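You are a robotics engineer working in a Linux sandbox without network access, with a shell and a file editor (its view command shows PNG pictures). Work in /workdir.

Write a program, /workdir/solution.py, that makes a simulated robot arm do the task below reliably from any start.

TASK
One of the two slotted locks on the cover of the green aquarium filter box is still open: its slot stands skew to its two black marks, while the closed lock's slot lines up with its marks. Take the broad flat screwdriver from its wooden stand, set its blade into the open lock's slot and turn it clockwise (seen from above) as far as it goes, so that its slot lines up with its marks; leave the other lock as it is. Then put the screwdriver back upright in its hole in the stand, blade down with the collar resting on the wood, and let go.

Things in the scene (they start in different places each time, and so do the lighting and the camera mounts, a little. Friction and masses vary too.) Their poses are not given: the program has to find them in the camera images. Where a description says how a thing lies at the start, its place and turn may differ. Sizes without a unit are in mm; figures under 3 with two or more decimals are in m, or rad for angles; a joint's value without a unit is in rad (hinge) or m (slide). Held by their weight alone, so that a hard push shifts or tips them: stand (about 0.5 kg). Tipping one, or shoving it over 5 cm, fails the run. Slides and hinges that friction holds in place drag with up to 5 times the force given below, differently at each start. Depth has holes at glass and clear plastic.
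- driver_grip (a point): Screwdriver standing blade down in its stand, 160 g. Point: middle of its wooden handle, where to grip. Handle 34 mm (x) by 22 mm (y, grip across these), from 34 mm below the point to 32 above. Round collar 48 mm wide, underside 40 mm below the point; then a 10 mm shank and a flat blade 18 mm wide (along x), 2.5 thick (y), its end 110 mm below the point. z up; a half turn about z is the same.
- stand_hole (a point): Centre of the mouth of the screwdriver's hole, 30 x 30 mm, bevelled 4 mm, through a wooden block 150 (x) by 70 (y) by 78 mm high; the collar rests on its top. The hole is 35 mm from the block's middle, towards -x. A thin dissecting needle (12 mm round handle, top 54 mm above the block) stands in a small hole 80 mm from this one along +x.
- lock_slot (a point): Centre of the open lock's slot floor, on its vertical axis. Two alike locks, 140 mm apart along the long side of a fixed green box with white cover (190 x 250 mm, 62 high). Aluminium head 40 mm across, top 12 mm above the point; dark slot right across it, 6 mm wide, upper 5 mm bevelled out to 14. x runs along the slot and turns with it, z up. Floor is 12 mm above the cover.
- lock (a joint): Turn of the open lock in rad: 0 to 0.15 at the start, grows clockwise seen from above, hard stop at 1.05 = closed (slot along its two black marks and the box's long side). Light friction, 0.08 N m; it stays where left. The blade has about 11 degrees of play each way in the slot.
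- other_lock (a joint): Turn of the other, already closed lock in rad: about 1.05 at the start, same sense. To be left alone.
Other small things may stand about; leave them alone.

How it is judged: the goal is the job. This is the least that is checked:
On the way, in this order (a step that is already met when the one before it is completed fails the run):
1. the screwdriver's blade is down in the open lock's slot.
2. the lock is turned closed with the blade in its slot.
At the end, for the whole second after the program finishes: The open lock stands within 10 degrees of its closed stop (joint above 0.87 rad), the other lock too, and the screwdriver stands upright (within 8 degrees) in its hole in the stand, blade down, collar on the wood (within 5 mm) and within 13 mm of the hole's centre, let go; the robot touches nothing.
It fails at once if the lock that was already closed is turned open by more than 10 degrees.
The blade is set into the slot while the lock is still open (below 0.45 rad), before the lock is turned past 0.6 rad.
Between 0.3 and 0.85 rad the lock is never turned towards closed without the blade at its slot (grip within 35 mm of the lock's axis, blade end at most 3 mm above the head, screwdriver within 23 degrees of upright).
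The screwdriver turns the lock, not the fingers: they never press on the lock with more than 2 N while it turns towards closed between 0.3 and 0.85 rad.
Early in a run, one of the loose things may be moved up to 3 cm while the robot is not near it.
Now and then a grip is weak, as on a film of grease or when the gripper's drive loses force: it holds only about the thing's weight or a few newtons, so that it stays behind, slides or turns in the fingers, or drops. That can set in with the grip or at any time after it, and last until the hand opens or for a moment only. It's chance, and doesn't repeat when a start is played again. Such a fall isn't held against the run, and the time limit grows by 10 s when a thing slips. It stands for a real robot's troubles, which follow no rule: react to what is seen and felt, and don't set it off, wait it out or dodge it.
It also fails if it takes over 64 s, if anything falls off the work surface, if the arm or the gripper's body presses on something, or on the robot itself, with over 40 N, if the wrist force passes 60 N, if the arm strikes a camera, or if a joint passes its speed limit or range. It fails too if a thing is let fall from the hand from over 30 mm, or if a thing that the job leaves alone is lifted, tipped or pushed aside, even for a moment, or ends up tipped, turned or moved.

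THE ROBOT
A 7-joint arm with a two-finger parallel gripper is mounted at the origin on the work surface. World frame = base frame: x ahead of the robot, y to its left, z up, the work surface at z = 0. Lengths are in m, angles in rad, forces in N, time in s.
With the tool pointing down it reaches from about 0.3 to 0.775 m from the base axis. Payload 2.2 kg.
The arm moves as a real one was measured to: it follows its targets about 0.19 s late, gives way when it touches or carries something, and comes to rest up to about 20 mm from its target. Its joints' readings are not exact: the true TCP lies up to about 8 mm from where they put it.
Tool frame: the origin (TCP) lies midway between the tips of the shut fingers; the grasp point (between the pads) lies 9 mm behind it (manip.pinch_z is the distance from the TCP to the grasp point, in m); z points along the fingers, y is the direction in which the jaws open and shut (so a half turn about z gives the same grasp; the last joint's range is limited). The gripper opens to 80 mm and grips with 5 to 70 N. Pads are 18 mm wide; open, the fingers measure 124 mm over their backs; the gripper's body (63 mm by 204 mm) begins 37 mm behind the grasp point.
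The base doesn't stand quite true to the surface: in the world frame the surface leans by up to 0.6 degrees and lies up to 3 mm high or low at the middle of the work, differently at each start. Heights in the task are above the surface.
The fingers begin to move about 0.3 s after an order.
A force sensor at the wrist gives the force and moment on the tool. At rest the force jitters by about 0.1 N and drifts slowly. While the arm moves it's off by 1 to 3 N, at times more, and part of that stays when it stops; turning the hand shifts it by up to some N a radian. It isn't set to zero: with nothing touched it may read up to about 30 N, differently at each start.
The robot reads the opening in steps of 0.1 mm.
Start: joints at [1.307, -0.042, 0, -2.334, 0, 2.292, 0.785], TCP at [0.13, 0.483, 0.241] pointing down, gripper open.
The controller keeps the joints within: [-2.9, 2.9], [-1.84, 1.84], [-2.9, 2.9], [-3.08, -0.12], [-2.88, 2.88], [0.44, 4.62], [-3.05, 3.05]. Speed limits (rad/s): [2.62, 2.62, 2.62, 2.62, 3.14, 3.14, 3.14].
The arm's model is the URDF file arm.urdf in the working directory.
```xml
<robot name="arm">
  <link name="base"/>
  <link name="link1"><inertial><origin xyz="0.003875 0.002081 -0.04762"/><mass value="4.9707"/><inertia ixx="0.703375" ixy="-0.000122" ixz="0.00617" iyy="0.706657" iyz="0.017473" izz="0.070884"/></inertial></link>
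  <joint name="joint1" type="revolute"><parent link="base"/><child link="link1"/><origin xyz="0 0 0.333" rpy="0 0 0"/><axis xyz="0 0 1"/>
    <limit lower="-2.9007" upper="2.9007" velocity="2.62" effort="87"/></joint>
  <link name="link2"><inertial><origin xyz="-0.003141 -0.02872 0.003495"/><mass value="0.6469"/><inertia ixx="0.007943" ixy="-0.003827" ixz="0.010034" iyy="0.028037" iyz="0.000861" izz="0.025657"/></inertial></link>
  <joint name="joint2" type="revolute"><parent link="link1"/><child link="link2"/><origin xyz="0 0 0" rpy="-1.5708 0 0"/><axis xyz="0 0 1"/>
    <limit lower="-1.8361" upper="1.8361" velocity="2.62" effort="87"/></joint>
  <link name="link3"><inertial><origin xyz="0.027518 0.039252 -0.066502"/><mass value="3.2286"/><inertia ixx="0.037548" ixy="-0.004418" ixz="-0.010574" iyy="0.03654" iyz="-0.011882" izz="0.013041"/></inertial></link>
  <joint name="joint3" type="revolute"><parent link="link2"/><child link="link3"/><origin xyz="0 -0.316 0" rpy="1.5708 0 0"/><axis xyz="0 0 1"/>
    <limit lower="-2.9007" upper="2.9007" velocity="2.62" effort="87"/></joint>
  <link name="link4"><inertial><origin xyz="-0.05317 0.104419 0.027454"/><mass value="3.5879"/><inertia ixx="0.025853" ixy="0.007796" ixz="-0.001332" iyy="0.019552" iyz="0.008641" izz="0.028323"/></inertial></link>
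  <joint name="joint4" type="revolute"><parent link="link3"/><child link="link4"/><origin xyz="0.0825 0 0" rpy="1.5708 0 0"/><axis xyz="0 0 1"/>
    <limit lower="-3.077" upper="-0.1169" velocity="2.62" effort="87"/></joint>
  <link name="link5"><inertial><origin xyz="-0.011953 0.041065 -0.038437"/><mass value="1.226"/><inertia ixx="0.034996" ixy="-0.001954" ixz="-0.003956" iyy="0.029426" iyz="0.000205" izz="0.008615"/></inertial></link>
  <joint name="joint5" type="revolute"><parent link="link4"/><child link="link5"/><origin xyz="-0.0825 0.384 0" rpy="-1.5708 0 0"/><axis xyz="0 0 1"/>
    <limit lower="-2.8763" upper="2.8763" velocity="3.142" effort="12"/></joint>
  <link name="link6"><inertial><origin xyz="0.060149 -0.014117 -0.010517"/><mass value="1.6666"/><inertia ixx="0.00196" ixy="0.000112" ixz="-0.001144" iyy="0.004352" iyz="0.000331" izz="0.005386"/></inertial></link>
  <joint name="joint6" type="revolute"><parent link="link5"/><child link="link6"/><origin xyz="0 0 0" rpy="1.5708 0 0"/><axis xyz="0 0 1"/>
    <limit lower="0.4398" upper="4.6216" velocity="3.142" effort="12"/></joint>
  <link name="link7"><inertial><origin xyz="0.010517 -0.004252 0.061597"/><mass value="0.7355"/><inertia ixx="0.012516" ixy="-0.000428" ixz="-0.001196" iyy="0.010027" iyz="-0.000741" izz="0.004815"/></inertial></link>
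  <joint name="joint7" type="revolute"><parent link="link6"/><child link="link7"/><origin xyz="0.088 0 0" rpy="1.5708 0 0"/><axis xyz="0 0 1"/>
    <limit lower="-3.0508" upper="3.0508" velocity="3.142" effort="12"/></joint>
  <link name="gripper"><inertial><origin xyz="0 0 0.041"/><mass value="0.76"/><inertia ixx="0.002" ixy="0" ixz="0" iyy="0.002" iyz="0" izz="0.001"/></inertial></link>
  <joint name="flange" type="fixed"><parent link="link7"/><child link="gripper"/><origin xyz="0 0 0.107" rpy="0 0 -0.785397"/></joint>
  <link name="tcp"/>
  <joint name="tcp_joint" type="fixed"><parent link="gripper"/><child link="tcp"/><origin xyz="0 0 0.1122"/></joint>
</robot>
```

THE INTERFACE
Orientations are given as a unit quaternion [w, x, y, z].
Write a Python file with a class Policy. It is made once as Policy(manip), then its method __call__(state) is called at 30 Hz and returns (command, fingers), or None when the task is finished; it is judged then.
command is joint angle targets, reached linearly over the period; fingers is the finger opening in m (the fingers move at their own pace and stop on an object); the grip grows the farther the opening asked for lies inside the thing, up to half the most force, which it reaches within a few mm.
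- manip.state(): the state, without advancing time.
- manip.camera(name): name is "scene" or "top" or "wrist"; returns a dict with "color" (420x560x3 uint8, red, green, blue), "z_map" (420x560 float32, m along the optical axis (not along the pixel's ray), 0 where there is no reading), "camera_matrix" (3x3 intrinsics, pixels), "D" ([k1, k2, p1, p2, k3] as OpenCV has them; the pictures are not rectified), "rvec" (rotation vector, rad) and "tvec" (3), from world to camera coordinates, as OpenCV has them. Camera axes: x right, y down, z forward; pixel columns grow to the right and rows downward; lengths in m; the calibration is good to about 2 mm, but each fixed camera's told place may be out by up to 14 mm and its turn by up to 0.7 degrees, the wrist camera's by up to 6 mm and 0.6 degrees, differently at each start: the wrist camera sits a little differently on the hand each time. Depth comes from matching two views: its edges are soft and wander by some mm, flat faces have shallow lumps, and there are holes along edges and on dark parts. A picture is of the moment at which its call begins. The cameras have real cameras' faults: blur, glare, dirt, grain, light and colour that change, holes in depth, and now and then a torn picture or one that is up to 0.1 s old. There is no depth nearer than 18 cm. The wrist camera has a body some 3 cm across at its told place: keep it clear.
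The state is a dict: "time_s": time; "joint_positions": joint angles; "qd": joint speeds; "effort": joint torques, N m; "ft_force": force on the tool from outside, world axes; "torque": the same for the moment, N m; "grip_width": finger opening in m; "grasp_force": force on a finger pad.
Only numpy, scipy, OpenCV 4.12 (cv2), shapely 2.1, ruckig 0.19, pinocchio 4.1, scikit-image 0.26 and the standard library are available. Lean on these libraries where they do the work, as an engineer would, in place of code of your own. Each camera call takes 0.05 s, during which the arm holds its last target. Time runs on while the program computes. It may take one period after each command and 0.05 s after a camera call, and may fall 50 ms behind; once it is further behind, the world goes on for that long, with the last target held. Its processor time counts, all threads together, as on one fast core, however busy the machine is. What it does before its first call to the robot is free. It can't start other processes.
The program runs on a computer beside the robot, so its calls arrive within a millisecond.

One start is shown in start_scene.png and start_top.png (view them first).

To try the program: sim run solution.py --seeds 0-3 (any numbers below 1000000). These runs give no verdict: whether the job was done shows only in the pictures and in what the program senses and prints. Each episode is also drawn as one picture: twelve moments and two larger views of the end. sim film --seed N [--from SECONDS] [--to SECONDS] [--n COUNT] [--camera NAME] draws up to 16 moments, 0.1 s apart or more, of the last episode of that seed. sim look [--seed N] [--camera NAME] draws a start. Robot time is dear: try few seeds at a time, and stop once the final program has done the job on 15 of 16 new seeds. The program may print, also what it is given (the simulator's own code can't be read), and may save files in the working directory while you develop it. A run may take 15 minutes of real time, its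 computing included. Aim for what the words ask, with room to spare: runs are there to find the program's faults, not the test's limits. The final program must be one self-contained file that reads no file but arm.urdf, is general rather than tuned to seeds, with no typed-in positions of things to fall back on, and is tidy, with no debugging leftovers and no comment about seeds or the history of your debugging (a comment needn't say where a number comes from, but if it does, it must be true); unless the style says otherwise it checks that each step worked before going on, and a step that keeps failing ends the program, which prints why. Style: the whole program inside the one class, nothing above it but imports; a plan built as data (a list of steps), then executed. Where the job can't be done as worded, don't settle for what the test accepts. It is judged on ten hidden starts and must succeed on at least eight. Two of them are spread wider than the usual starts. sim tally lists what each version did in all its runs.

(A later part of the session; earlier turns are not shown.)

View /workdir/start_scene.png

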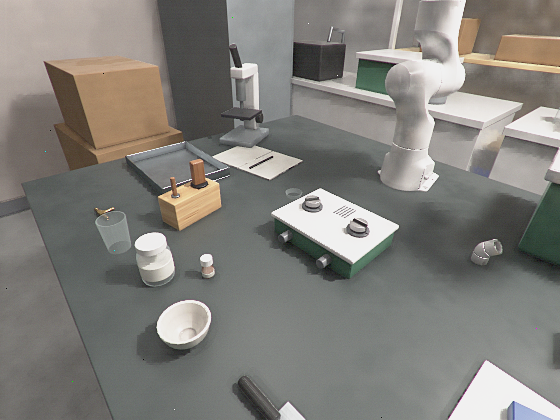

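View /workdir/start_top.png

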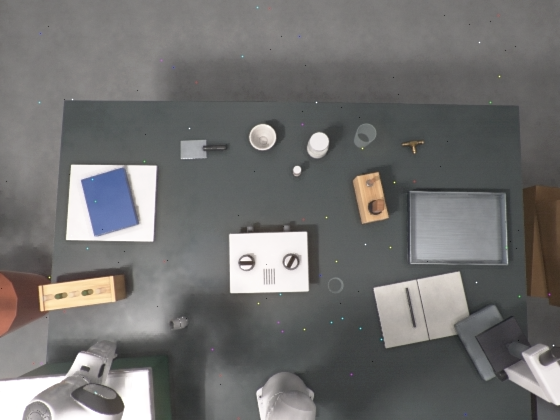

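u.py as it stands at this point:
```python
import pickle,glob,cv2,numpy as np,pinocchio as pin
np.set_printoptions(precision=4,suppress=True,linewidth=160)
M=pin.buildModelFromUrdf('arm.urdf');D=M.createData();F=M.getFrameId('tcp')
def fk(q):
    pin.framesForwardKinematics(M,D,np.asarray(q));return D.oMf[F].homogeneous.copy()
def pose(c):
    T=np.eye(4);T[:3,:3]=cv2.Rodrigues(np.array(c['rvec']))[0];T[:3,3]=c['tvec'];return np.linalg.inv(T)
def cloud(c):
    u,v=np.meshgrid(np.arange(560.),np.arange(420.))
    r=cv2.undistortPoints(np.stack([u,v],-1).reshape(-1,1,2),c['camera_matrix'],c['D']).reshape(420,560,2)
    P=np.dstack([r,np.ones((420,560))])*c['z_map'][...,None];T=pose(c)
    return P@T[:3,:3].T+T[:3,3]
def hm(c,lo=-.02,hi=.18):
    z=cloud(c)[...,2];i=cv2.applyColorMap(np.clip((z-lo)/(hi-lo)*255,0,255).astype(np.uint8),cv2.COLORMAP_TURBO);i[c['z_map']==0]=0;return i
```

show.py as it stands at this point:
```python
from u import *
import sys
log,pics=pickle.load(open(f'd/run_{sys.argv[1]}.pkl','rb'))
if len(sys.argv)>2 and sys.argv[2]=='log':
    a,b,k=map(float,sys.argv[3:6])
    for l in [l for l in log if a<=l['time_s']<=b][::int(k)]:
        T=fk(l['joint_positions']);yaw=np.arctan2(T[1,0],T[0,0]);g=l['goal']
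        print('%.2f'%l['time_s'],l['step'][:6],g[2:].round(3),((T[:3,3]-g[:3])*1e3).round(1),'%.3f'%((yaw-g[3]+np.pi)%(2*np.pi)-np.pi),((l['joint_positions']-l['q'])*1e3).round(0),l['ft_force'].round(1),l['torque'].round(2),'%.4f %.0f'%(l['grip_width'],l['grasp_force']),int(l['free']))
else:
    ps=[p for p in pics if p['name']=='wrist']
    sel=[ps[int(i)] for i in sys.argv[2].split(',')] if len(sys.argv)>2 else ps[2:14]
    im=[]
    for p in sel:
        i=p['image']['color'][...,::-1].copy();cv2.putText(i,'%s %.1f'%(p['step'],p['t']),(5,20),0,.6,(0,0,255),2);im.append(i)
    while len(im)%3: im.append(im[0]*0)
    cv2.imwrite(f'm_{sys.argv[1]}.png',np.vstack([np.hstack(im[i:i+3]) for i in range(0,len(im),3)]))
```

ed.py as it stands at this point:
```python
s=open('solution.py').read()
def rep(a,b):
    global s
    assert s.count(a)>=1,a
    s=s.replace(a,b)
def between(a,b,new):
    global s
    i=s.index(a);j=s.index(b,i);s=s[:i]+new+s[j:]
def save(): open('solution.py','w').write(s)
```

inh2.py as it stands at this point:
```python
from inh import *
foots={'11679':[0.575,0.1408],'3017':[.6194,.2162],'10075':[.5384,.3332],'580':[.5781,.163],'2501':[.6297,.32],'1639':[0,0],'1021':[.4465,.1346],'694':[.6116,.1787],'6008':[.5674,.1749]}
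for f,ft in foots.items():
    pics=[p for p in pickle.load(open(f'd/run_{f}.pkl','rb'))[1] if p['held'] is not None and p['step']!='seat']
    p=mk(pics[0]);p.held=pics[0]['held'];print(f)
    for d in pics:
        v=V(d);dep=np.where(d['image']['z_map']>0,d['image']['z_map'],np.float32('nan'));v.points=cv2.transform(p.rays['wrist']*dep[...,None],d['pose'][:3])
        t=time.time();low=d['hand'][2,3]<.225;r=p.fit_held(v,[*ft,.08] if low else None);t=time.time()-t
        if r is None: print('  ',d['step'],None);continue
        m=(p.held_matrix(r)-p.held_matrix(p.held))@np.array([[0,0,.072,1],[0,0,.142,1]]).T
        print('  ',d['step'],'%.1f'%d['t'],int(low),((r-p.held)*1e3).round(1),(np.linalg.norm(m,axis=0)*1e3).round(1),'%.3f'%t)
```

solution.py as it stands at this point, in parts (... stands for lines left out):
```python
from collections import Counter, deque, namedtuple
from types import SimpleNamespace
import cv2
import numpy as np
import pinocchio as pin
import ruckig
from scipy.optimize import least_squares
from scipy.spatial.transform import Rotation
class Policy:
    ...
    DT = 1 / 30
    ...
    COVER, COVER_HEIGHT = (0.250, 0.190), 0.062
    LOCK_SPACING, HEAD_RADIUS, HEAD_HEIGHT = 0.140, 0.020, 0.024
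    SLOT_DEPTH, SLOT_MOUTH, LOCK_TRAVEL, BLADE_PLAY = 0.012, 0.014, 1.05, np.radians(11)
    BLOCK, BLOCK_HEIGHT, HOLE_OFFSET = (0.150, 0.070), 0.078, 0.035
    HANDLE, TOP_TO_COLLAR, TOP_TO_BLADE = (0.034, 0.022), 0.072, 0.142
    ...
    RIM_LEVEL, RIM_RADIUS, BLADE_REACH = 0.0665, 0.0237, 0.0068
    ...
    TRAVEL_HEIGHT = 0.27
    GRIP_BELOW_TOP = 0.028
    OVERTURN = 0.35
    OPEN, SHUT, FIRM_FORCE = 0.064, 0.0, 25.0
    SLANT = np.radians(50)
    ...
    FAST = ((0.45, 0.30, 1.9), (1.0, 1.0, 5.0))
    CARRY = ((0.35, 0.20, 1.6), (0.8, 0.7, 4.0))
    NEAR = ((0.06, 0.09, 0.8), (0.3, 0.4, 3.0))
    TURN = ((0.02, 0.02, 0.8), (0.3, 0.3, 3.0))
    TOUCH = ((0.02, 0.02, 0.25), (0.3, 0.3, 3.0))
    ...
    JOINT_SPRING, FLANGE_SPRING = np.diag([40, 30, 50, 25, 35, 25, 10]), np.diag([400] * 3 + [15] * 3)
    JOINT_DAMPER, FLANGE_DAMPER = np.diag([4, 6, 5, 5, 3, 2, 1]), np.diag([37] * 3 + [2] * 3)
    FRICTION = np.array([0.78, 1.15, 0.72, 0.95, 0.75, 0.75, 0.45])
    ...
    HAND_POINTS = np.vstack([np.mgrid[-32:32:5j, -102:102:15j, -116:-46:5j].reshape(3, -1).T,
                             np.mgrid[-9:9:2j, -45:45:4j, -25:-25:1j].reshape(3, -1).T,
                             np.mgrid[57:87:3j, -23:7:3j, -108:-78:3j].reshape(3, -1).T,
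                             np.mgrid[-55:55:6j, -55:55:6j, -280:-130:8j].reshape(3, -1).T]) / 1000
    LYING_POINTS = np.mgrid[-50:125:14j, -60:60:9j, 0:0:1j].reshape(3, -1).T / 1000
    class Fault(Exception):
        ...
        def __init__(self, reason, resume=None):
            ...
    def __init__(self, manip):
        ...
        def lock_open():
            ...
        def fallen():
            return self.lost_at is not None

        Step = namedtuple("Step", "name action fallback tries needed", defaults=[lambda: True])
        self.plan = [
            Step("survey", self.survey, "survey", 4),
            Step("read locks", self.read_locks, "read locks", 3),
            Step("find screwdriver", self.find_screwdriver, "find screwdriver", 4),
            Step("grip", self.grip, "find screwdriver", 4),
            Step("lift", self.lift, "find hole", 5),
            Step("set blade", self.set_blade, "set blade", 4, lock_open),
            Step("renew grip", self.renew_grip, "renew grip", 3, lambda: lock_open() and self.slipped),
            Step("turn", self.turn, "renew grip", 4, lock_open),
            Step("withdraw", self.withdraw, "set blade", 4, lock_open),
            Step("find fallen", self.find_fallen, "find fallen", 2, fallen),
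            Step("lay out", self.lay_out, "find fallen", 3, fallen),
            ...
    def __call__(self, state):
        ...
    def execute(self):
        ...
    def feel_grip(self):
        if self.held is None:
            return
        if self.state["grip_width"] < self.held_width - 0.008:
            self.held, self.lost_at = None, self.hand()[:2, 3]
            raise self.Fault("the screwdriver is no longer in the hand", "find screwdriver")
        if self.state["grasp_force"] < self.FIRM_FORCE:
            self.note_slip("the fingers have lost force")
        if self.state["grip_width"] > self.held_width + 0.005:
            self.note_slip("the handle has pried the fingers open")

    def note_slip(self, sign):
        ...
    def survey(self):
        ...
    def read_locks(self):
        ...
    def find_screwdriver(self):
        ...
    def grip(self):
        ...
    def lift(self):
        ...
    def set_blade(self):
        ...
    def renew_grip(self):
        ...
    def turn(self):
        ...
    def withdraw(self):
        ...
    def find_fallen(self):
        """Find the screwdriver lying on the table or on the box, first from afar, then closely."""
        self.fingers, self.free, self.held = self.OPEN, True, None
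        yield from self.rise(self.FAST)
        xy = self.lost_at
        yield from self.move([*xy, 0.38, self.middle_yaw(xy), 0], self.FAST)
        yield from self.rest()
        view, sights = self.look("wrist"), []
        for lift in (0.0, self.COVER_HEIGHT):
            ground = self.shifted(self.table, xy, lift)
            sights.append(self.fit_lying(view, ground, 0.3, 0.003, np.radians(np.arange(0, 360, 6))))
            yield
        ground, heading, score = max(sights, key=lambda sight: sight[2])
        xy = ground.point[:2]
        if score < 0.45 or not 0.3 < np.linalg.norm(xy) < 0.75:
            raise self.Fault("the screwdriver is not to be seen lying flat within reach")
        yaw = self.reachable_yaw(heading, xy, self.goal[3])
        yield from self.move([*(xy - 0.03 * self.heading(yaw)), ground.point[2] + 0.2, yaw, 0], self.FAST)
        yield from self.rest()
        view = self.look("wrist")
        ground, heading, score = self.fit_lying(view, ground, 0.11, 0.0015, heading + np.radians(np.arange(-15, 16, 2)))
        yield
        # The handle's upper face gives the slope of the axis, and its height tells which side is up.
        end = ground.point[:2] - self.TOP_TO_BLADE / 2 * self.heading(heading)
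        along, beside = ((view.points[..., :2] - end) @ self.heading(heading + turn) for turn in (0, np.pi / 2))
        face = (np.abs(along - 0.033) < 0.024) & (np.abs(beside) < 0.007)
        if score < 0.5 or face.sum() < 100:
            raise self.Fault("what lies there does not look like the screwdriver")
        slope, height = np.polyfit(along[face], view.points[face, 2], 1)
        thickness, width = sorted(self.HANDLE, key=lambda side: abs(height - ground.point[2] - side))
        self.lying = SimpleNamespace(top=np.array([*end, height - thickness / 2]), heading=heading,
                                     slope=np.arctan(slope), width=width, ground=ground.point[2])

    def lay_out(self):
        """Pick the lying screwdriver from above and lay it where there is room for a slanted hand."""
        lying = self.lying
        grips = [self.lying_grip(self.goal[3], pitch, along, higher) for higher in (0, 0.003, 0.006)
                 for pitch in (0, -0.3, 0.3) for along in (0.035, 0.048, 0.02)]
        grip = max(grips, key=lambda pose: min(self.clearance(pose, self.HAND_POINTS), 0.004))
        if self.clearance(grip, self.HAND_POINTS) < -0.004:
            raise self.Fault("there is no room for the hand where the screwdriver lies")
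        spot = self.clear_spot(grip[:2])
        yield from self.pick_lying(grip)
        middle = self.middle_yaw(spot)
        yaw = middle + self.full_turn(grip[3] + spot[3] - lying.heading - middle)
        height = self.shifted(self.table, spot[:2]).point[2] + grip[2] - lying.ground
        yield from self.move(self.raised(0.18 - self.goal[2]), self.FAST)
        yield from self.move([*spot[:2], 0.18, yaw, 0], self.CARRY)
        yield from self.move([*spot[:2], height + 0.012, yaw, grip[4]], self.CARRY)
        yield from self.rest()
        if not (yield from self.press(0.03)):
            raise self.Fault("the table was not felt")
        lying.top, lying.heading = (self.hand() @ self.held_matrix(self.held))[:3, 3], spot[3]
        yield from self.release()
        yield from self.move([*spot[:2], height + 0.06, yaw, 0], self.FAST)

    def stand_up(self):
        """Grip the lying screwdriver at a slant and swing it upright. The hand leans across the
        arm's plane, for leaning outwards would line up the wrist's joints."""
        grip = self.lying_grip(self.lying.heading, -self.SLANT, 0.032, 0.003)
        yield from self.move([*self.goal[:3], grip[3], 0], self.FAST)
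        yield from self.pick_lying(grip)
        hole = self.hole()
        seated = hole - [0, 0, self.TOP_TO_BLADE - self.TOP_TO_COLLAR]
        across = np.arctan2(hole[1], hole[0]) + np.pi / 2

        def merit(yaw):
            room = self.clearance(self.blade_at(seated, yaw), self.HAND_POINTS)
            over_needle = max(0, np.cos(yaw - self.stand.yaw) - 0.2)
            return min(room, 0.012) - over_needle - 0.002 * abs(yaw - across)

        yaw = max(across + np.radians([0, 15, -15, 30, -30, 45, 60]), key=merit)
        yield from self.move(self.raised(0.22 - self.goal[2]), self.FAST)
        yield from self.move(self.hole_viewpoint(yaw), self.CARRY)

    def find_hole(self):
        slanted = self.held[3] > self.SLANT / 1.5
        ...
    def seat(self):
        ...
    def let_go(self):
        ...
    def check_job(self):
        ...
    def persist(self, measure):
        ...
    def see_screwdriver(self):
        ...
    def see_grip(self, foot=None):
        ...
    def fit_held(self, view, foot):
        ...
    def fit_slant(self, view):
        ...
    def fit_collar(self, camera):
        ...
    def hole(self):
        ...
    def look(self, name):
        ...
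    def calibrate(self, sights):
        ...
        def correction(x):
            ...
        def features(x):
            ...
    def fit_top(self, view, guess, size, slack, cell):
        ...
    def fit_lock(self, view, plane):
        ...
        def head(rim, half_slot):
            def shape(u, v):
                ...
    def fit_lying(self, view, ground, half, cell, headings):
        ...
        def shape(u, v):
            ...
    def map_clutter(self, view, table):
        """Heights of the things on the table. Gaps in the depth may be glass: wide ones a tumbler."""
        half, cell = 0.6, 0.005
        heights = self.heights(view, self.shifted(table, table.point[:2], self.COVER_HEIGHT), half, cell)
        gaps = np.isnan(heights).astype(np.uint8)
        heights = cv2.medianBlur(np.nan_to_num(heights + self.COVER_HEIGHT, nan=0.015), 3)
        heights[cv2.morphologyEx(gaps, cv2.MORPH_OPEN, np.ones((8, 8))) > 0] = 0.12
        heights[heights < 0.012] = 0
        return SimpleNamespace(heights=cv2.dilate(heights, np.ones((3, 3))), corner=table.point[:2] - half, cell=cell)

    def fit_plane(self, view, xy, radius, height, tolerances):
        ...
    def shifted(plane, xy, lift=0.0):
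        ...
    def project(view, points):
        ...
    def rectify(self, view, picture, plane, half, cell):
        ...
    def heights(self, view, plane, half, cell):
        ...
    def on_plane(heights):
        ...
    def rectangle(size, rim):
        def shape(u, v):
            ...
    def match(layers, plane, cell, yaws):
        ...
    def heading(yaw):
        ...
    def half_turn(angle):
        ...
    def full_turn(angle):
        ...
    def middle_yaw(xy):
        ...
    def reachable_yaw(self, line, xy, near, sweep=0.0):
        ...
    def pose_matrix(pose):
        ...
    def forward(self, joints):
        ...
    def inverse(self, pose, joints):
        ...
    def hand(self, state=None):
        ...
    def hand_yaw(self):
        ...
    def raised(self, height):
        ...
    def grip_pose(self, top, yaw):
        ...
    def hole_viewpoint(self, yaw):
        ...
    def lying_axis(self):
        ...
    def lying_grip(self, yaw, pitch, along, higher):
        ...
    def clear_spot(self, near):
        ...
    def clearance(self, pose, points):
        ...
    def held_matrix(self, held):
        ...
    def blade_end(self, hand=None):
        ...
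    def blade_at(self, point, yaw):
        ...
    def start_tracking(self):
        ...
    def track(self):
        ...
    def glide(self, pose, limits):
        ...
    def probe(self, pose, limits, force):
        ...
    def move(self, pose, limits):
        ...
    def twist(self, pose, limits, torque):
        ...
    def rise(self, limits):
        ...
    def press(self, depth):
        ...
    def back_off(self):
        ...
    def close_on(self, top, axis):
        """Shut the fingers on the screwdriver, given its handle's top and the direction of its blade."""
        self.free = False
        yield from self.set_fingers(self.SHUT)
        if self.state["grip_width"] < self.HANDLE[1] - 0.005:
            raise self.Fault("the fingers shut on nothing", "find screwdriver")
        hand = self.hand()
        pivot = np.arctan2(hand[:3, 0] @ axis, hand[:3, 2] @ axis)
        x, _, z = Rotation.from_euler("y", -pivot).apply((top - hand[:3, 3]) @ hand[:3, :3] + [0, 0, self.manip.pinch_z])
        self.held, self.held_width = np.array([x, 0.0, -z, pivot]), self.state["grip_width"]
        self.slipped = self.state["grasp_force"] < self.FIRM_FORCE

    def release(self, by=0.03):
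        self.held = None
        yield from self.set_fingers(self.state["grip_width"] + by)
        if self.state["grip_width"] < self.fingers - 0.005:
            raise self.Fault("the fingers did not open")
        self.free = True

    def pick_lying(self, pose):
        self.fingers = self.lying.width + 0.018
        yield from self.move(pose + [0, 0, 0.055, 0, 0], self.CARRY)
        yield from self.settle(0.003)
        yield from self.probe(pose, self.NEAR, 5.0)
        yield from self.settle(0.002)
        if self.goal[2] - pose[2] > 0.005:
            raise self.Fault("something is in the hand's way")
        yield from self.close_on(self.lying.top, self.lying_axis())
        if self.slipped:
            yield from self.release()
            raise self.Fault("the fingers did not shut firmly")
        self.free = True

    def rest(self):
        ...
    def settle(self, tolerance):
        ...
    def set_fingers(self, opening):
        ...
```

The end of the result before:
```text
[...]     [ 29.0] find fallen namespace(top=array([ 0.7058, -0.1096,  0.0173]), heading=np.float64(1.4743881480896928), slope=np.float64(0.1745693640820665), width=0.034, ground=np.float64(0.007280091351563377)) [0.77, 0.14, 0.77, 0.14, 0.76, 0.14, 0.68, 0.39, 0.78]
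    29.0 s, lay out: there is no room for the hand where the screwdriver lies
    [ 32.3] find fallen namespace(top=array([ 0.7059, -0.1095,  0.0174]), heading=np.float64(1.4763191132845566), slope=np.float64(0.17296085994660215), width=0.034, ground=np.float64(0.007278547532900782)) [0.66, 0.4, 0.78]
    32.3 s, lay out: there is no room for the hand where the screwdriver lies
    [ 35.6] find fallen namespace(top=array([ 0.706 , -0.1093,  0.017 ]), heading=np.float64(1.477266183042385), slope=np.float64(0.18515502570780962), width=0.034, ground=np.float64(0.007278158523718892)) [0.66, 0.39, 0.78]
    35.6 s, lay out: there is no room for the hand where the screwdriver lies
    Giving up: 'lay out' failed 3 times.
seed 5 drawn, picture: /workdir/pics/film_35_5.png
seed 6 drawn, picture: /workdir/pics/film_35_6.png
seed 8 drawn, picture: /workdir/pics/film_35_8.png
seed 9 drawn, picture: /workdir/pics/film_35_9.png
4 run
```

```bash
cd /workdir; cat > rp.py <<'E'
from u import *
import solution,sys
from types import SimpleNamespace as NS
def replay(f):
    log,pics=pickle.load(open(f'd/run_{f}.pkl','rb'));T=np.array([l['time_s'] for l in log])
    class Mp:
        pinch_z=.0088;seq=[]
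        def camera(s,n): s.p=s.seq.pop(0); return s.p['image']
        def state(s): return log[min(np.searchsorted(T,s.p['t']-1e-6),len(log)-1)]
    m=Mp();p=solution.Policy(m);p.state=log[0];p.start_tracking()
    def no(*a):
        yield
    p.move=p.rest=no
    m.seq=pics[:3]
    for a in(p.survey,p.read_locks):
        for _ in a():pass
    m.seq=[x for x in pics if x['step']=='find fallen'][:2];p.lost_at=m.seq[0]['hand'][:2,3];p.goal[3]=p.middle_yaw(p.lost_at)
    for _ in p.find_fallen():pass
    h=m.p['hand'];p.goal[3]=np.arctan2(h[1,0],h[0,0])
    return p,m.p
if __name__=='__main__':
  R=[]
  for f in('1639','1021','6008','5011'):
    p,pic=replay(f);C=p.clutter
    grips=[p.lying_grip(p.goal[3],pitch,along,hi) for hi in(0,.003,.006) for pitch in(0,-.3,.3) for along in(.035,.048,.02)]
    c=np.array([p.clearance(g,p.HAND_POINTS) for g in grips]);print(f,(c*1e3).round().reshape(3,9),p.clear_spot(grips[0][:2]))
    im=cv2.resize(cv2.applyColorMap(np.clip(C.heights/.13*255,0,255).astype(np.uint8),cv2.COLORMAP_TURBO),None,fx=4,fy=4,interpolation=0)
    g=grips[c.argmax()];T=p.pose_matrix(g)
    for q in p.HAND_POINTS:
        w=T[:3,:3]@q+T[:3,3];ij=((w[:2]-C.corner)/C.cell*4+2).astype(int)
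        if q[2]>-.05: cv2.circle(im,(int(ij[1]),int(ij[0])),1,(255,255,255) if p.clearance(g,q[None])>0 else (255,0,255),-1)
    R.append(np.vstack([im[270:690,200:760][::-1,::-1],pic['image']['color'][...,::-1]]))
  cv2.imwrite('m.png',np.hstack(R))
E
python3 rp.py; python3 show.py 6008 log 21 23.6 4
```

View /workdir/m.png

```text
1639 [[-25. -10. -32. -23. -15. -29. -32. -16. -36.]
 [-22.  -7. -29. -20. -12. -26. -29. -13. -33.]
 [-19.  -4. -26. -17.  -9. -23. -26. -10. -30.]] [ 0.4322  0.2088  0.0086  2.0208 -0.8727]
1021 [[ -90.  -89.  -93.  -98.  -94. -105.  -85.  -85.  -60.]
 [ -87.  -86.  -90.  -95.  -91. -102.  -82.  -82.  -57.]
 [ -84.  -83.  -87.  -92.  -88.  -99.  -79.  -79.  -54.]] [ 0.6567  0.0659  0.0243  1.6708 -0.8727]
6008 [[  0.  22. -10.  32.  34.   6. -17. -15. -26.]
 [  3.  25.  -7.  35.  37.   9. -14. -12. -23.]
 [  6.  28.  -4.  38.  40.  12. -11.  -9. -20.]] [ 0.4116  0.0834  0.0136  1.7708 -0.8727]
5011 [[-69. -66. -71. -80. -78. -83. -70. -63. -77.]
 [-66. -63. -68. -77. -75. -80. -67. -60. -74.]
 [-63. -60. -65. -74. -72. -77. -64. -57. -71.]] [ 0.4395  0.1359  0.0118  1.8708 -0.8727]
21.00 lay ou [0.052 1.395 0.   ] [-0.3  0.3 11.9] 0.002 [  1. -30.  -0.  -5.  -1. -27.  -1.] [-0.3 -0.3  6.5] [-0.12  0.07  0.  ] 0.0400 0 1
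21.13 lay ou [0.04  1.395 0.   ] [-0.1  0.3 12.8] 0.002 [  1. -33.  -0.  -7.  -1. -27.  -1.] [-0.1  0.3  5.9] [-0.12  0.05 -0.  ] 0.0400 0 1
21.27 lay ou [0.028 1.395 0.   ] [ 0.   0.3 12.5] 0.002 [  1. -33.  -0.  -8.  -1. -25.  -0.] [ 0.2 -0.1  5.9] [-0.11  0.06 -0.01] 0.0400 0 1
21.40 lay ou [0.02  1.395 0.   ] [0.1 0.3 8.5] 0.002 [  1. -22.  -0.  -6.  -1. -17.  -0.] [-0.1  0.4  5.7] [-0.12  0.05 -0.  ] 0.0400 0 1
21.53 lay ou [0.018 1.395 0.   ] [0.4 0.4 2. ] 0.001 [ 1. -5. -0. -0. -1. -4. -0.] [-0.   0.4  5.2] [-0.11  0.07 -0.01] 0.0400 0 1
21.67 lay ou [0.018 1.395 0.   ] [ 0.5  0.4 -0.6] 0.001 [ 1.  2. -0.  2. -1.  0.  0.] [-0.3  0.5  5.9] [-0.1   0.05 -0.01] 0.0400 0 1
21.80 lay ou [0.018 1.395 0.   ] [ 0.4  0.4 -0.8] 0.001 [ 1.  3. -0.  2. -1.  0.  0.] [-0.2  0.3  6.1] [-0.12  0.06 -0.01] 0.0400 0 0
21.93 lay ou [0.018 1.395 0.   ] [ 0.4  0.4 -0.8] 0.001 [ 1.  3. -0.  2. -1.  0.  0.] [-0.3  0.2  6.1] [-0.1   0.08 -0.02] 0.0400 0 0
22.07 lay ou [0.018 1.395 0.   ] [ 0.4  0.4 -0.8] 0.001 [ 1.  3. -0.  2. -1.  0.  0.] [-0.3  0.2  6. ] [-0.11  0.07 -0.02] 0.0389 0 0
22.20 lay ou [0.018 1.395 0.   ] [ 0.4  0.4 -0.9] 0.001 [ 1.  3. -0.  2. -1.  0.  0.] [-0.5  0.2  6.3] [-0.07  0.14 -0.03] 0.0275 0 0
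22.33 lay ou [0.018 1.395 0.   ] [ 0.5  0.4 -0.8] 0.001 [ 1.  3. -0.  2. -1.  0.  0.] [-0.3  0.2  6. ] [-0.13  0.04  0.01] 0.0222 34 0
22.47 lay ou [0.021 1.395 0.   ] [ 0.5  0.4 -3.2] 0.001 [ 1.  9. -0.  4. -1.  5.  0.] [-0.1  0.2  6. ] [-0.13  0.02 -0.  ] 0.0222 34 1
22.60 lay ou [0.036 1.395 0.   ] [  1.1   0.5 -17.6] 0.001 [ 1. 48. -0. 15. -1. 35.  0.] [0.2 0.7 3.1] [-0.08  0.07 -0.01] 0.0222 34 1
22.73 lay ou [0.069 1.395 0.   ] [  2.3   0.6 -38.2] 0.001 [  1. 101.  -0.  24.  -1.  84.   0.] [-0.3 -0.2  2.1] [-0.09  0.08  0.01] 0.0222 34 1
22.87 lay ou [0.042 1.395 0.   ] [-1.  -0.8 12.8] -0.001 [  0. -34.  -1.  -8.  -1. -29.   0.] [ 1.1 -1.8 -6.5] [-0.99 -0.19 -0.03] 0.0219 35 1
23.00 lay ou [0.045 1.395 0.   ] [ 4.7 -0.6 15.6] -0.002 [  0. -34.  -2.  -1.  -1. -19.   0.] [0.3 0.6 3.7] [-0.12  0.03  0.01] 0.0219 35 1
23.13 lay ou [0.054 1.395 0.   ] [-2.1 -1.4 -2. ] -0.002 [ 0.  2. -2. -3. -1. -2.  0.] [0.1 0.3 3.2] [-0.07  0.08 -0.02] 0.0219 35 1
23.27 lay ou [0.063 1.395 0.   ] [ -5.2  -1.8 -13.5] -0.002 [ 0. 27. -2. -3. -1. 17.  0.] [0.7 0.4 3.7] [-0.09 -0.03 -0.  ] 0.0219 35 1
23.40 lay ou [0.066 1.395 0.   ] [ -3.4  -1.6 -14.3] -0.002 [ 0. 31. -2. -1. -1. 25.  0.] [-0.2  0.4  3.7] [-0.08  0.05 -0.01] 0.0219 35 1
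23.53 lay ou [0.067 1.395 0.   ] [-1.1 -1.3 -9.8] -0.002 [ 0. 22. -2. -1. -1. 24.  0.] [-0.  -0.7  3.3] [-0.21  0.02 -0.01] 0.0219 35 1
```

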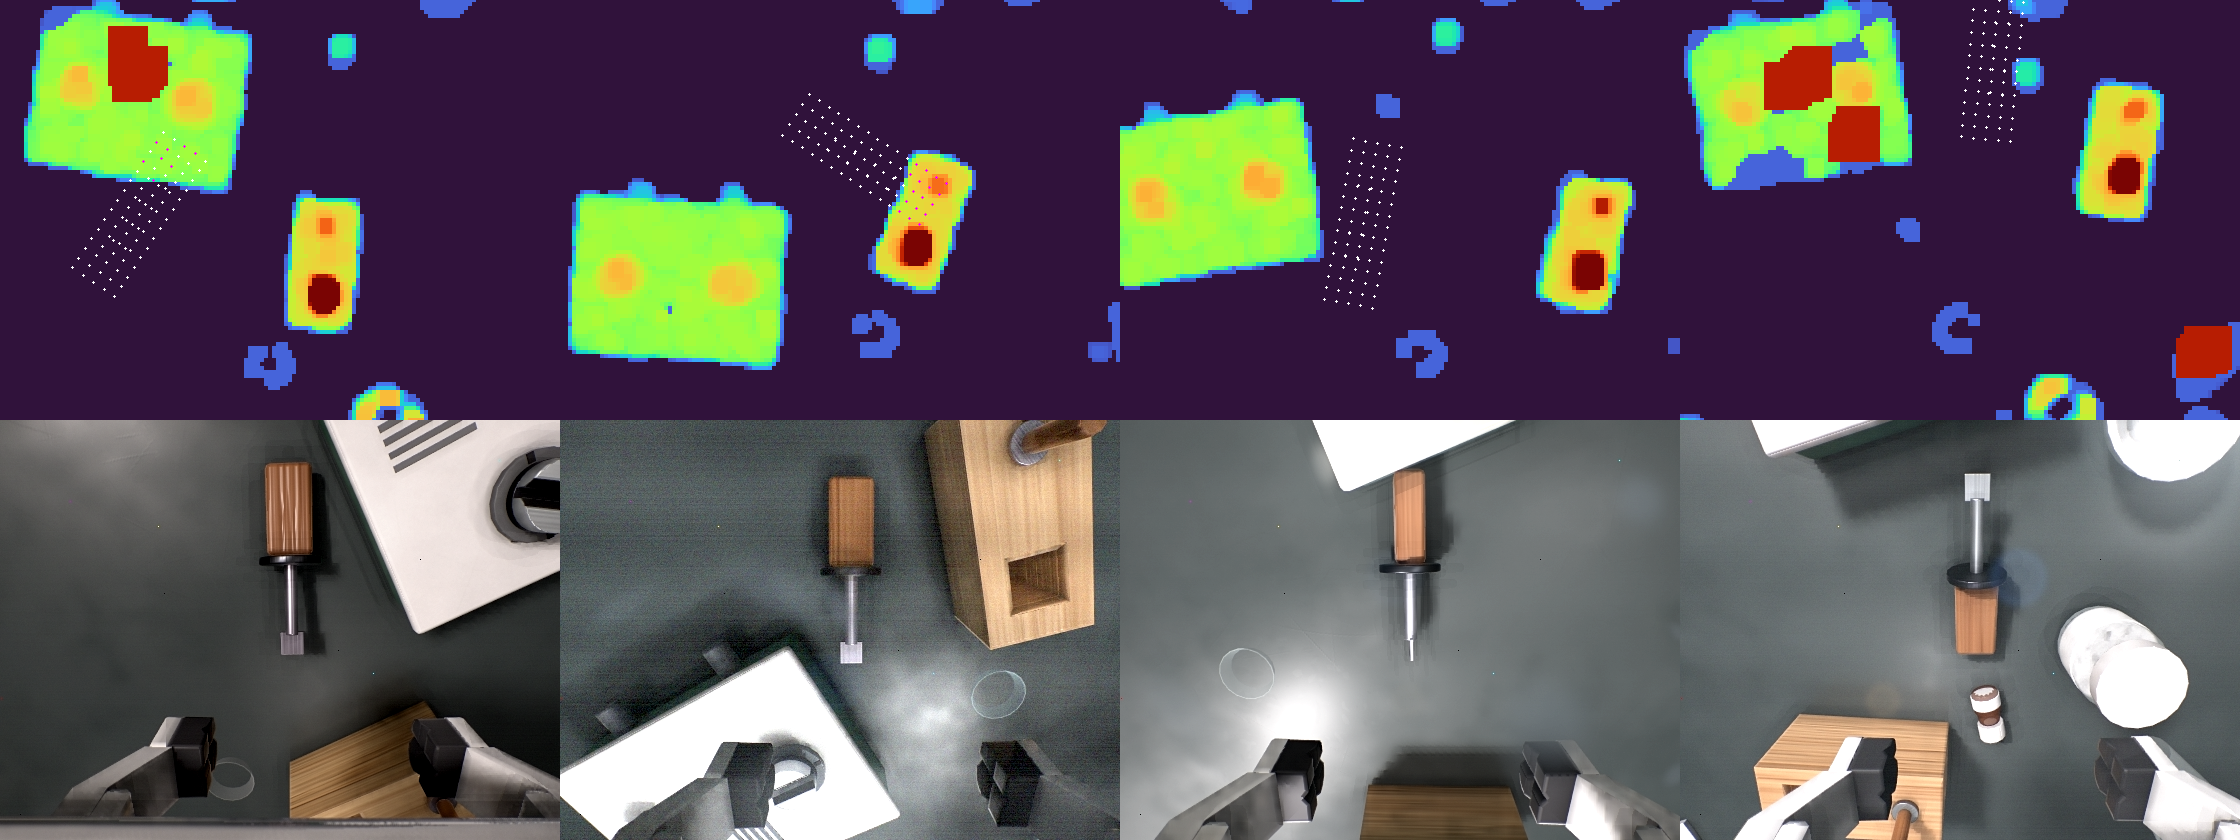

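```bash
cd /workdir; python3 - <<'E'
from ed import *
between("        grips = [self.lying_grip(self.goal[3]","        middle = self.middle_yaw(spot)",'''        places = ((0.035, lying.width), (0.048, lying.width), (0.095, self.SHANK), (0.112, self.SHANK))
        grips = [(self.lying_grip(self.goal[3], pitch, along, higher), width) for higher in (0, 0.003)
                 for pitch in (0, -0.25, 0.25, -0.45, 0.45) for along, width in places]
        grip, width = max(grips, key=lambda grip: min(self.clearance(grip[0], self.HAND_POINTS), 0.004))
        if self.clearance(grip, self.HAND_POINTS) < -0.003:
            raise self.Fault("there is no room for the hand where the screwdriver lies")
        spot = self.clear_spot(grip[:2])
        handle = self.lying_grip(grip[3], 0, 0.032, 0)
        yield from self.pick_lying(grip, width)
''')
rep('''        handle = self.lying_grip(grip[3], 0, 0.032, 0)
''','''        spot[:2] += ((grip[:2] - lying.top[:2]) @ self.heading(lying.heading) - 0.035) * self.heading(spot[3])
''')
rep('''        yield from self.move(self.raised(0.18 - self.goal[2]), self.FAST)
''','''        if (yield from self.probe(self.raised(0.18 - self.goal[2]), self.CARRY, 20.0)):
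            raise self.Fault("the screwdriver is caught under something")
''')
rep("        yield from self.pick_lying(grip)\n","        yield from self.pick_lying(grip, self.lying.width)\n")
rep('''    def pick_lying(self, pose):
        self.fingers = self.lying.width + 0.018
''','''    def pick_lying(self, pose, width):
        self.fingers = width + 0.018
        yield from self.move([*pose[:2], max(self.goal[2], pose[2] + 0.055), *pose[3:]], self.CARRY)
''')
rep("0.142\n","0.142\n    SHANK = 0.010\n")
rep('self.state["grip_width"] < self.HANDLE[1] - 0.005','self.state["grip_width"] < self.SHANK / 2')
rep("self.held_width - 0.008","0.6 * self.held_width")
rep("        self.fingers, self.free, self.held = self.OPEN, True, None\n",'''        if self.held is not None:
            raise self.Fault("the screwdriver is still in the hand, with no safe place to let it go")
        self.fingers, self.free = self.OPEN, True
''')
rep("nan=0.015), 3)","nan=0.018), 3) - 0.003")
rep("heights[heights < 0.012] = 0","heights[heights < 0.009] = 0")
save()
E
python3 - <<'E'
from rp import *
for f in('1639','1021','6008','5011'):
    p,pic=replay(f)
    c=np.array([p.clearance(p.lying_grip(p.goal[3],pitch,along,.003),p.HAND_POINTS) for pitch in(0,-.25,.25,-.45,.45) for along in(.035,.048,.095,.112)]);print(f,(c*1e3).round())
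E
cat > kin2.py <<'E'
from u import *
import solution
p=solution.Policy(None)
for r in(.38,.5,.65):
  for dy in np.arange(-2.6,2.7,.4):
    o=[]
    for pit in(-.45,-.25,.25,.45):
      p.state=dict(joint_positions=np.array([0,0,0,-2.3,0,2.3,.785]),grip_width=.08);p.start_tracking();Q=[];yaw=np.pi/4+dy
      for g in([r,0,.2,yaw,0],[r,0,.2,yaw,pit],[r,0,.02,yaw,pit],[r,0,.18,yaw,pit],[.45,.1,.18,1.8,0]):
        for _ in p.glide(g,p.CARRY): p.state['joint_positions']=p.joints;p.track();Q.append(p.joints)
      Q=np.array(Q);o.append('%.2f/%.1f/%.1f/%.1f'%((abs(np.diff(Q,axis=0))*30/M.velocityLimit).max(),abs(Q[:,4]).max(),Q[:,5].max(),abs(Q[:,6]).max()))
    print(r,'%.1f'%dy,o)
E
python3 kin2.py
```

```text
1639 [-19.  -4.   7.  12. -17.  -7.   8.  15. -25. -10.  -2.   1. -20. -17.  11.  21. -28. -22. -10.  -7.]
1021 [-84. -83. -75. -44. -89. -87. -67. -15. -77. -81. -85. -79. -95. -87. -36. -11. -59. -73. -91. -88.]
6008 [  6.  28.  44.  46.  36.  37.  42.  43.  -6.   3.  18.  43.  33.  34.  39.  41. -27. -26. -11.  11.]
5011 [-66. -63.  43.  41. -75. -72. -47.  46. -67. -60.  16.  16. -83. -81. -73. -22. -62. -60.  -7.  -9.]
0.38 -2.6 ['0.77/0.9/2.8/3.5', '0.64/0.8/2.8/3.3', '0.52/1.2/2.9/2.6', '0.55/1.3/2.7/2.6']
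0.38 -2.2 ['0.78/1.2/2.9/3.4', '0.66/1.1/2.9/3.2', '0.52/0.8/2.8/2.2', '0.55/0.9/2.6/2.2']
0.38 -1.8 ['0.80/1.7/2.9/3.4', '0.69/1.4/2.9/3.1', '0.52/0.6/2.7/1.8', '0.56/0.6/2.5/1.8']
0.38 -1.4 ['0.88/2.2/3.0/3.5', '0.76/1.8/3.0/3.0', '0.52/0.3/2.7/1.4', '0.57/0.3/2.5/1.4']
0.38 -1.0 ['1.01/2.8/3.2/3.7', '0.97/2.2/3.1/3.0', '0.53/0.1/2.7/1.0', '0.57/0.2/2.5/1.0']
0.38 -0.6 ['1.04/2.8/3.2/2.2', '0.97/2.2/3.2/1.4', '0.53/0.1/2.7/0.8', '0.59/0.2/2.5/0.8']
0.38 -0.2 ['0.69/2.2/2.9/1.9', '0.77/1.8/3.0/1.4', '0.54/0.3/2.7/0.8', '0.61/0.3/2.5/0.8']
0.38 0.2 ['0.62/1.7/2.8/1.9', '0.52/1.4/2.9/1.5', '0.53/0.5/2.7/0.8', '0.64/0.6/2.5/0.8']
0.38 0.6 ['0.52/1.3/2.7/1.9', '0.51/1.1/2.9/1.6', '0.51/0.8/2.8/0.8', '0.57/0.9/2.6/0.8']
0.38 1.0 ['0.57/0.9/2.6/1.9', '0.51/0.8/2.8/1.8', '0.51/1.1/2.9/1.0', '0.52/1.3/2.7/1.0']
0.38 1.4 ['0.76/0.6/2.5/2.0', '0.64/0.5/2.7/1.9', '0.53/1.5/3.0/1.4', '0.63/1.8/2.8/1.4']
0.38 1.8 ['0.78/0.3/2.5/2.1', '0.72/0.3/2.7/2.1', '0.78/1.8/3.1/1.8', '0.70/2.2/3.0/1.8']
0.38 2.2 ['0.73/0.2/2.5/2.3', '0.68/0.1/2.7/2.3', '1.00/2.2/3.2/2.2', '1.08/2.9/3.2/2.2']
0.38 2.6 ['0.69/0.2/2.5/2.6', '0.64/0.1/2.7/2.6', '0.95/2.1/3.1/4.5', '0.99/2.7/3.1/5.3']
0.5 -2.6 ['0.77/0.7/2.8/3.3', '0.63/0.5/2.7/3.1', '0.51/0.7/2.8/2.6', '0.54/1.1/2.6/2.6']
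0.5 -2.2 ['0.78/1.0/2.8/3.2', '0.65/0.7/2.8/2.9', '0.51/0.6/2.7/2.2', '0.54/0.8/2.5/2.2']
0.5 -1.8 ['0.80/1.3/2.9/3.1', '0.68/0.9/2.9/2.6', '0.51/0.4/2.6/1.8', '0.55/0.5/2.5/1.8']
0.5 -1.4 ['0.86/1.8/3.0/3.1', '0.71/1.1/3.0/2.3', '0.51/0.2/2.5/1.4', '0.55/0.3/2.5/1.4']
0.5 -1.0 ['0.92/2.3/3.1/3.2', '0.65/1.1/3.1/1.9', '0.52/0.1/2.5/1.0', '0.56/0.2/2.5/1.0']
0.5 -0.6 ['0.83/2.4/3.1/1.7', '0.69/1.1/3.1/0.8', '0.52/0.1/2.5/0.8', '0.57/0.2/2.5/0.8']
0.5 -0.2 ['0.69/1.8/2.9/1.5', '0.39/1.1/3.0/0.8', '0.52/0.2/2.5/0.8', '0.59/0.3/2.5/0.8']
0.5 0.2 ['0.60/1.4/2.8/1.5', '0.51/0.9/2.9/1.0', '0.51/0.4/2.6/0.8', '0.60/0.5/2.5/0.8']
0.5 0.6 ['0.51/1.0/2.6/1.6', '0.51/0.7/2.8/1.3', '0.51/0.5/2.7/0.8', '0.53/0.7/2.5/0.8']
0.5 1.0 ['0.53/0.7/2.5/1.7', '0.51/0.5/2.7/1.5', '0.51/0.7/2.8/1.0', '0.51/1.0/2.6/1.0']
0.5 1.4 ['0.73/0.5/2.5/1.9', '0.62/0.4/2.6/1.8', '0.51/0.9/2.9/1.4', '0.61/1.4/2.8/1.4']
0.5 1.8 ['0.77/0.3/2.5/2.1', '0.71/0.2/2.5/2.0', '0.51/1.1/3.0/1.8', '0.69/1.8/2.9/1.8']
0.5 2.2 ['0.73/0.2/2.5/2.3', '0.68/0.1/2.5/2.3', '0.73/1.0/3.1/2.2', '0.84/2.4/3.2/2.2']
0.5 2.6 ['0.68/0.2/2.5/2.6', '0.64/0.1/2.5/2.6', '0.76/1.1/3.1/3.5', '0.92/2.3/3.1/4.7']
0.65 -2.6 ['0.76/0.5/2.7/3.1', '0.61/0.4/2.6/2.9', '0.51/0.5/2.6/2.6', '0.53/0.8/2.5/2.6']
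0.65 -2.2 ['0.77/0.7/2.8/2.9', '0.62/0.4/2.6/2.6', '0.51/0.4/2.5/2.2', '0.53/0.6/2.5/2.2']
0.65 -1.8 ['0.78/0.9/2.8/2.7', '0.64/0.5/2.7/2.2', '0.51/0.3/2.5/1.8', '0.53/0.4/2.5/1.8']
0.65 -1.4 ['0.84/1.1/2.9/2.4', '0.66/0.5/2.8/1.8', '0.50/0.2/2.5/1.4', '0.54/0.2/2.5/1.4']
0.65 -1.0 ['0.82/1.2/3.1/2.1', '0.60/0.2/2.9/1.2', '0.50/0.1/2.5/1.0', '0.54/0.2/2.5/1.0']
0.65 -0.6 ['0.50/1.2/3.1/0.8', '0.48/0.2/2.9/0.8', '0.50/0.1/2.5/0.8', '0.62/0.2/2.5/0.8']
0.65 -0.2 ['0.51/1.1/2.9/0.8', '0.38/0.4/2.8/0.8', '0.54/0.2/2.5/0.8', '0.69/0.3/2.5/0.8']
0.65 0.2 ['0.51/0.9/2.7/1.1', '0.51/0.5/2.7/0.8', '0.57/0.3/2.5/0.8', '0.69/0.4/2.5/0.8']
0.65 0.6 ['0.51/0.7/2.5/1.3', '0.51/0.4/2.5/1.0', '0.51/0.4/2.5/0.8', '0.55/0.6/2.5/0.8']
0.65 1.0 ['0.56/0.5/2.5/1.5', '0.51/0.4/2.5/1.3', '0.51/0.4/2.5/1.0', '0.51/0.8/2.5/1.0']
0.65 1.4 ['0.69/0.4/2.5/1.7', '0.58/0.3/2.5/1.6', '0.51/0.5/2.7/1.4', '0.51/1.0/2.7/1.4']
0.65 1.8 ['0.78/0.2/2.5/2.0', '0.64/0.2/2.5/1.9', '0.51/0.4/2.8/1.8', '0.51/1.1/2.9/1.8']
0.65 2.2 ['0.77/0.2/2.5/2.2', '0.67/0.1/2.5/2.2', '0.59/0.2/2.9/2.2', '0.51/1.2/3.1/2.2']
0.65 2.6 ['0.68/0.2/2.5/2.6', '0.64/0.1/2.5/2.6', '0.71/0.3/2.9/2.8', '0.86/1.2/3.1/3.7']
```

```bash
cd /workdir; python3 - <<'E'
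from ed import *
rep('''[(self.lying_grip(self.goal[3], pitch, along, higher), width) for higher in (0, 0.003)
                 for pitch in (0, -0.25, 0.25, -0.45, 0.45) for along, width in places]''','''[(self.lying_grip(self.goal[3], 0, along, higher), width)
                 for higher in (0, 0.003) for along, width in places]''')
rep("yaw, grip[4]]","yaw, 0]")
rep("[0, 15, -15, 30, -30, 45, 60]","[0, 15, -15, 30, -30]")
rep('''        yield from self.move([*pose[:2], max(self.goal[2], pose[2] + 0.055), *pose[3:]], self.CARRY)
''','')
save()
E
cat > kin2.py <<'E'
from u import *
import solution
p=solution.Policy(None);S=p.SLANT
for r in(.38,.5,.68):
  for d in(-30,0,30):
    p.state=dict(joint_positions=np.array([0,0,0,-2.3,0,2.3,.785]),grip_width=.08);p.start_tracking();Q=[];yaw=np.pi/2+np.radians(d-17);x,y=r*np.cos(.3),-r*np.sin(.3)
    for g in([.4,.1,.08,1.8,0],[.4,.1,.08,1.8,-S],[.4,.1,.22,1.8,-S],[x,y+.08,.27,yaw,S],[x,y,.2,yaw,S],[x,y,.11,yaw,S],[x,y,.27,yaw,S],[x,y,.27,yaw,0]):
        for _ in p.glide(g,p.CARRY): p.state['joint_positions']=p.joints;p.track();Q.append(p.joints)
    Q=np.array(Q);print(r,d,'%.2f'%(abs(np.diff(Q,axis=0))*30/M.velocityLimit).max(),Q.min(0).round(1),Q.max(0).round(1))
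E
python3 kin2.py
. ./mk.sh; mk "{'1639':('set blade',.3,.3,.026,1),'7119':('find hole',.4,.3,.026,1),'2501':('set blade',.7,.3,.026,1),'5011':('withdraw',.9,.3,.026,1)}"; sim run devf.py --seeds 5,10,4,9 | grep -v "survey\|read locks"
```

```text
0.38 -30 0.79 [-0.3 -0.5  0.  -2.7 -0.6  1.5 -1.9] [ 0.3  0.3  0.  -2.3  1.   2.8  0.8]
0.38 0 0.78 [-0.3 -0.5  0.  -2.7 -1.   1.7 -1.9] [ 0.3  0.3  0.  -2.3  1.   2.8  0.8]
0.38 30 0.78 [-0.3 -0.5  0.  -2.8 -1.5  1.9 -1.9] [ 0.3  0.3  0.  -2.3  1.   2.8  0.8]
0.5 -30 0.79 [-0.3 -0.3  0.  -2.7 -0.6  1.4 -1.9] [ 0.3  0.5  0.  -1.9  1.   2.8  0.8]
0.5 0 0.78 [-0.3 -0.2  0.  -2.7 -1.   1.7 -1.9] [ 0.3  0.4  0.  -2.2  1.   2.8  0.8]
0.5 30 0.78 [-0.3 -0.2  0.  -2.7 -1.5  1.9 -1.9] [ 0.3  0.3  0.  -2.3  1.   2.8  0.8]
0.68 -30 0.80 [-0.3 -0.1  0.  -2.7 -0.7  1.1 -1.9] [ 0.3  1.1  0.  -0.8  1.   2.8  0.8]
0.68 0 0.78 [-0.3 -0.1  0.  -2.7 -0.9  1.6 -1.9] [ 0.3  0.8  0.  -1.5  1.   2.8  0.8]
0.68 30 0.78 [-0.3 -0.1  0.  -2.7 -1.3  1.9 -1.9] [ 0.3  0.6  0.  -1.6  1.   2.8  0.8]
seed 5: stopped at 64.00 s: out of time (64.0 s, 0.15 s of it while the program computed)
  peaks (forces smoothed over 0.04 s; joint_speed as a share of its limit): {'wrist_N': 4.16, 'joint_speed': 0.78}
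  printed:
    tag 1639
    [  7.7] find screwdriver h [ 0.4326 -0.0579  0.1495] dyaw 0.00 off [-0.0544  1.2366 71.9971] [0.73, 0.8]
    [ 10.8] grip held [ 0.7025  0.     28.5826 18.1441] w 0.0219 f 35.0 []
    [ 12.9] lift  [(-2, 0, 1, 0)]
    13.6 s, weak grip on the screwdriver: the fingers have lost force
    14.1 s, set blade: the screwdriver is no longer in the hand
    15.9 s, find screwdriver: no upright handle over the stand (0.07)
    [ 18.7] find fallen namespace(top=array([0.5624, 0.2189, 0.0142]), heading=np.float64(4.070653070628182), slope=np.float64(0.17898265701701935), width=0.034, ground=np.float64(0.0003372619873471515)) [0.77, 0.09, 0.77, 0.08, 0.77, 0.07, 0.62, 0.44, 0.75]
    [ 29.2] lay out [ 0.4009  0.233   0.0801 -1.1708  0.    ] None 0.009088 []
    [ 37.3] stand up [0.4029 0.0113 0.2662 1.9575 0.8743] [-0.0025  0.      0.0325  0.8743] 0.033938 []
    [ 37.5] find hole hole [ 0.433  -0.0511  0.0781] [0.58]
    [ 41.0] seat blade-hole [  2.4443  -0.0661 -74.9169] []
    [ 42.8] let go  []
    44.2 s, check job: the lock is still open
    [ 48.0] grip held [ 0.1161  0.     28.4804 15.9069] w 0.0219 f 35.0 [0.74, 0.81]
    [ 50.1] lift  [(1, 0, 1, 0)]
    [ 56.5] set blade blade-head [  1.5667  -0.0661 -12.3504] [(1, 0, 0, 4), (1, 0, 0, 4)]
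    [ 60.5] turn  [(0, 0, 0, 20)]
    [ 62.2] withdraw skew -1.0 [0.64]
seed 10: ran (52.93 s, 0.16 s of it while the program computed)
  peaks (forces smoothed over 0.04 s; joint_speed as a share of its limit): {'wrist_N': 4.7, 'joint_speed': 0.77}
  printed:
    tag 7119
    [  7.8] find screwdriver h [ 0.561  -0.2594  0.1539] dyaw -0.13 off [ 1.6837 -1.0058 72.025 ] [0.76, 0.81]
    [ 10.9] grip held [ 0.1905  0.     28.2695 11.8495] w 0.0219 f 35.0 []
    [ 13.0] lift  [(-1, 0, 0, -20)]
    [ 17.9] set blade blade-head [  0.8926  -0.1311 -11.5884] [(-2, 0, -1, -10), (-4, 0, -1, 39)]
    [ 21.8] turn  [(-4, 0, -1, 42)]
    [ 23.5] withdraw skew -0.2 [0.71]
    24.3 s, weak grip on the screwdriver: the fingers have lost force
    24.7 s, find hole: the screwdriver is no longer in the hand
    26.1 s, find screwdriver: no upright handle over the stand (0.03)
    [ 29.0] find fallen namespace(top=array([ 0.5335, -0.2154,  0.015 ]), heading=np.float64(0.956560267446047), slope=np.float64(0.192729368683395), width=0.034, ground=np.float64(0.0046519102817477245)) [0.79, 0.04, 0.79, 0.03, 0.8, 0.03, 0.66, 0.43, 0.76]
    [ 38.0] lay out [ 0.4833 -0.0141  0.0829  1.4208  0.    ] None 0.009088 []
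    [ 43.9] stand up [ 0.5497 -0.1943  0.2707  1.6368  0.888 ] [-0.0026  0.      0.0325  0.888 ] 0.034222 []
    [ 44.2] find hole hole [ 0.5582 -0.2648  0.0824] [0.65]
    [ 48.3] seat blade-hole [  3.8448  -2.3202 -71.083 ] []
    [ 50.1] let go  []
    [ 51.5] check job h [ 0.5599 -0.2726  0.1541] dyaw 0.16 off [ 4.4117  0.3627 72.0164] [0.73, 0.8]
    Done: the lock is closed and the screwdriver is back in its stand.
seed 4: stopped at 64.00 s: out of time (64.0 s, 0.05 s of it while the program computed)
  peaks (forces smoothed over 0.04 s; joint_speed as a share of its limit): {'wrist_N': 5.1, 'joint_speed': 0.74}
  printed:
    tag 2501
    [  7.4] find screwdriver h [ 0.6472 -0.0758  0.1531] dyaw 0.09 off [ 3.0996  0.8015 72.0269] [0.76, 0.81]
    [ 10.6] grip held [-0.1111  0.     28.2311  4.533 ] w 0.0219 f 34.8 []
    [ 12.7] lift  [(0, 0, 1, 3)]
    13.7 s, weak grip on the screwdriver: the fingers have lost force
    14.2 s, set blade: the screwdriver is no longer in the hand
    16.4 s, find screwdriver: no upright handle over the stand (0.02)
    [ 19.9] find fallen namespace(top=array([0.5284, 0.3046, 0.0738]), heading=np.float64(5.6669654683998845), slope=np.float64(0.20941616102363655), width=0.034, ground=np.float64(0.06450549473820275)) [0.8, 0.03, 0.8, 0.02, 0.8, 0.02, 0.42, 0.66, 0.78]
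    [ 30.2] lay out [ 0.3956  0.3675  0.067  -0.8208 -0.    ] None 0.033796 []
    [ 38.4] stand up [ 0.6115 -0.0013  0.2696  1.975   0.9049] [-0.0026  0.      0.0328  0.9049] 0.033938 []
    [ 38.7] find hole hole [ 0.6444 -0.0701  0.0824] [0.64]
    [ 42.4] seat blade-hole [  1.6976   0.1468 -72.2125] []
    [ 44.3] let go  []
    45.7 s, check job: the lock is still open
    [ 49.5] grip held [-0.1189  0.     28.1807  5.3939] w 0.0219 f 34.8 [0.75, 0.8]
    [ 51.6] lift  [(1, 0, 1, 3)]
    [ 56.7] set blade blade-head [  1.0378   0.2594 -12.0715] [(1, 0, 1, 5), (1, 0, -1, -8)]
    [ 60.6] turn  [(2, 0, 1, -16)]
    [ 62.3] withdraw skew 0.4 [0.73]
seed 9: stopped at 74.00 s: out of time (74.0 s, 0.36 s of it while the program computed)
  peaks (forces smoothed over 0.04 s; joint_speed as a share of its limit): {'wrist_N': 4.18, 'joint_speed': 0.76}
  printed:
    tag 5011
    [  7.9] find screwdriver h [ 0.5586 -0.2076  0.156 ] dyaw -0.08 off [ 1.9371  0.3929 72.0057] [0.75, 0.81]
    [ 11.0] grip held [ 0.1557  0.     28.2988 11.0802] w 0.0219 f 34.9 []
    [ 13.1] lift  [(-1, 0, 1, -9)]
    [ 18.4] set blade blade-head [  0.8619  -0.3513 -12.4045] [(0, 0, 3, -1), (-2, 0, 0, 27)]
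    [ 22.2] turn  [(-3, 0, 0, 48)]
    23.5 s, weak grip on the screwdriver: the fingers have lost force
    23.9 s, withdraw: the screwdriver is no longer in the hand
    25.7 s, find screwdriver: no upright handle over the stand (0.11)
    [ 29.2] find fallen namespace(top=array([ 0.6783, -0.1066,  0.023 ]), heading=np.float64(1.4266904622968637), slope=np.float64(0.08744545224350957), width=0.022, ground=np.float64(0.0069121319730231804)) [0.75, 0.11, 0.76, 0.1, 0.75, 0.11, 0.61, 0.39, 0.71]
    [ 38.5] lay out [ 0.4357  0.1482  0.0732  1.8708 -0.    ] None 0.021868000000000002 []
    41.6 s, weak grip on the screwdriver: the fingers have lost force
    [ 44.3] stand up [ 0.5478 -0.1482  0.2718  1.737   0.7829] [-0.0026  0.      0.0324  0.7829] 0.022578 []
    [ 44.6] find hole hole [ 0.5586 -0.1991  0.0835] [0.65]
    [ 47.7] seat blade-hole [  1.8842  -0.6096 -72.9395] []
    [ 49.5] let go  []
    50.9 s, check job: the lock is still open
    [ 54.1] grip held [ -0.5246   0.      28.3695 -21.7756] w 0.0219 f 34.9 [0.71, 0.81]
    [ 56.1] lift  [(4, 0, 2, -10)]
    60.4 s, set blade: the blade stopped 11 mm above the slot's floor
    65.4 s, set blade: the blade stopped 11 mm above the slot's floor
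    69.8 s, set blade: the blade stopped 11 mm above the slot's floor
seed 4 drawn, picture: /workdir/pics/film_39_4.png
seed 5 drawn, picture: /workdir/pics/film_39_5.png
seed 9 drawn, picture: /workdir/pics/film_39_9.png
seed 10 drawn, picture: /workdir/pics/film_39_10.png
4 run
```

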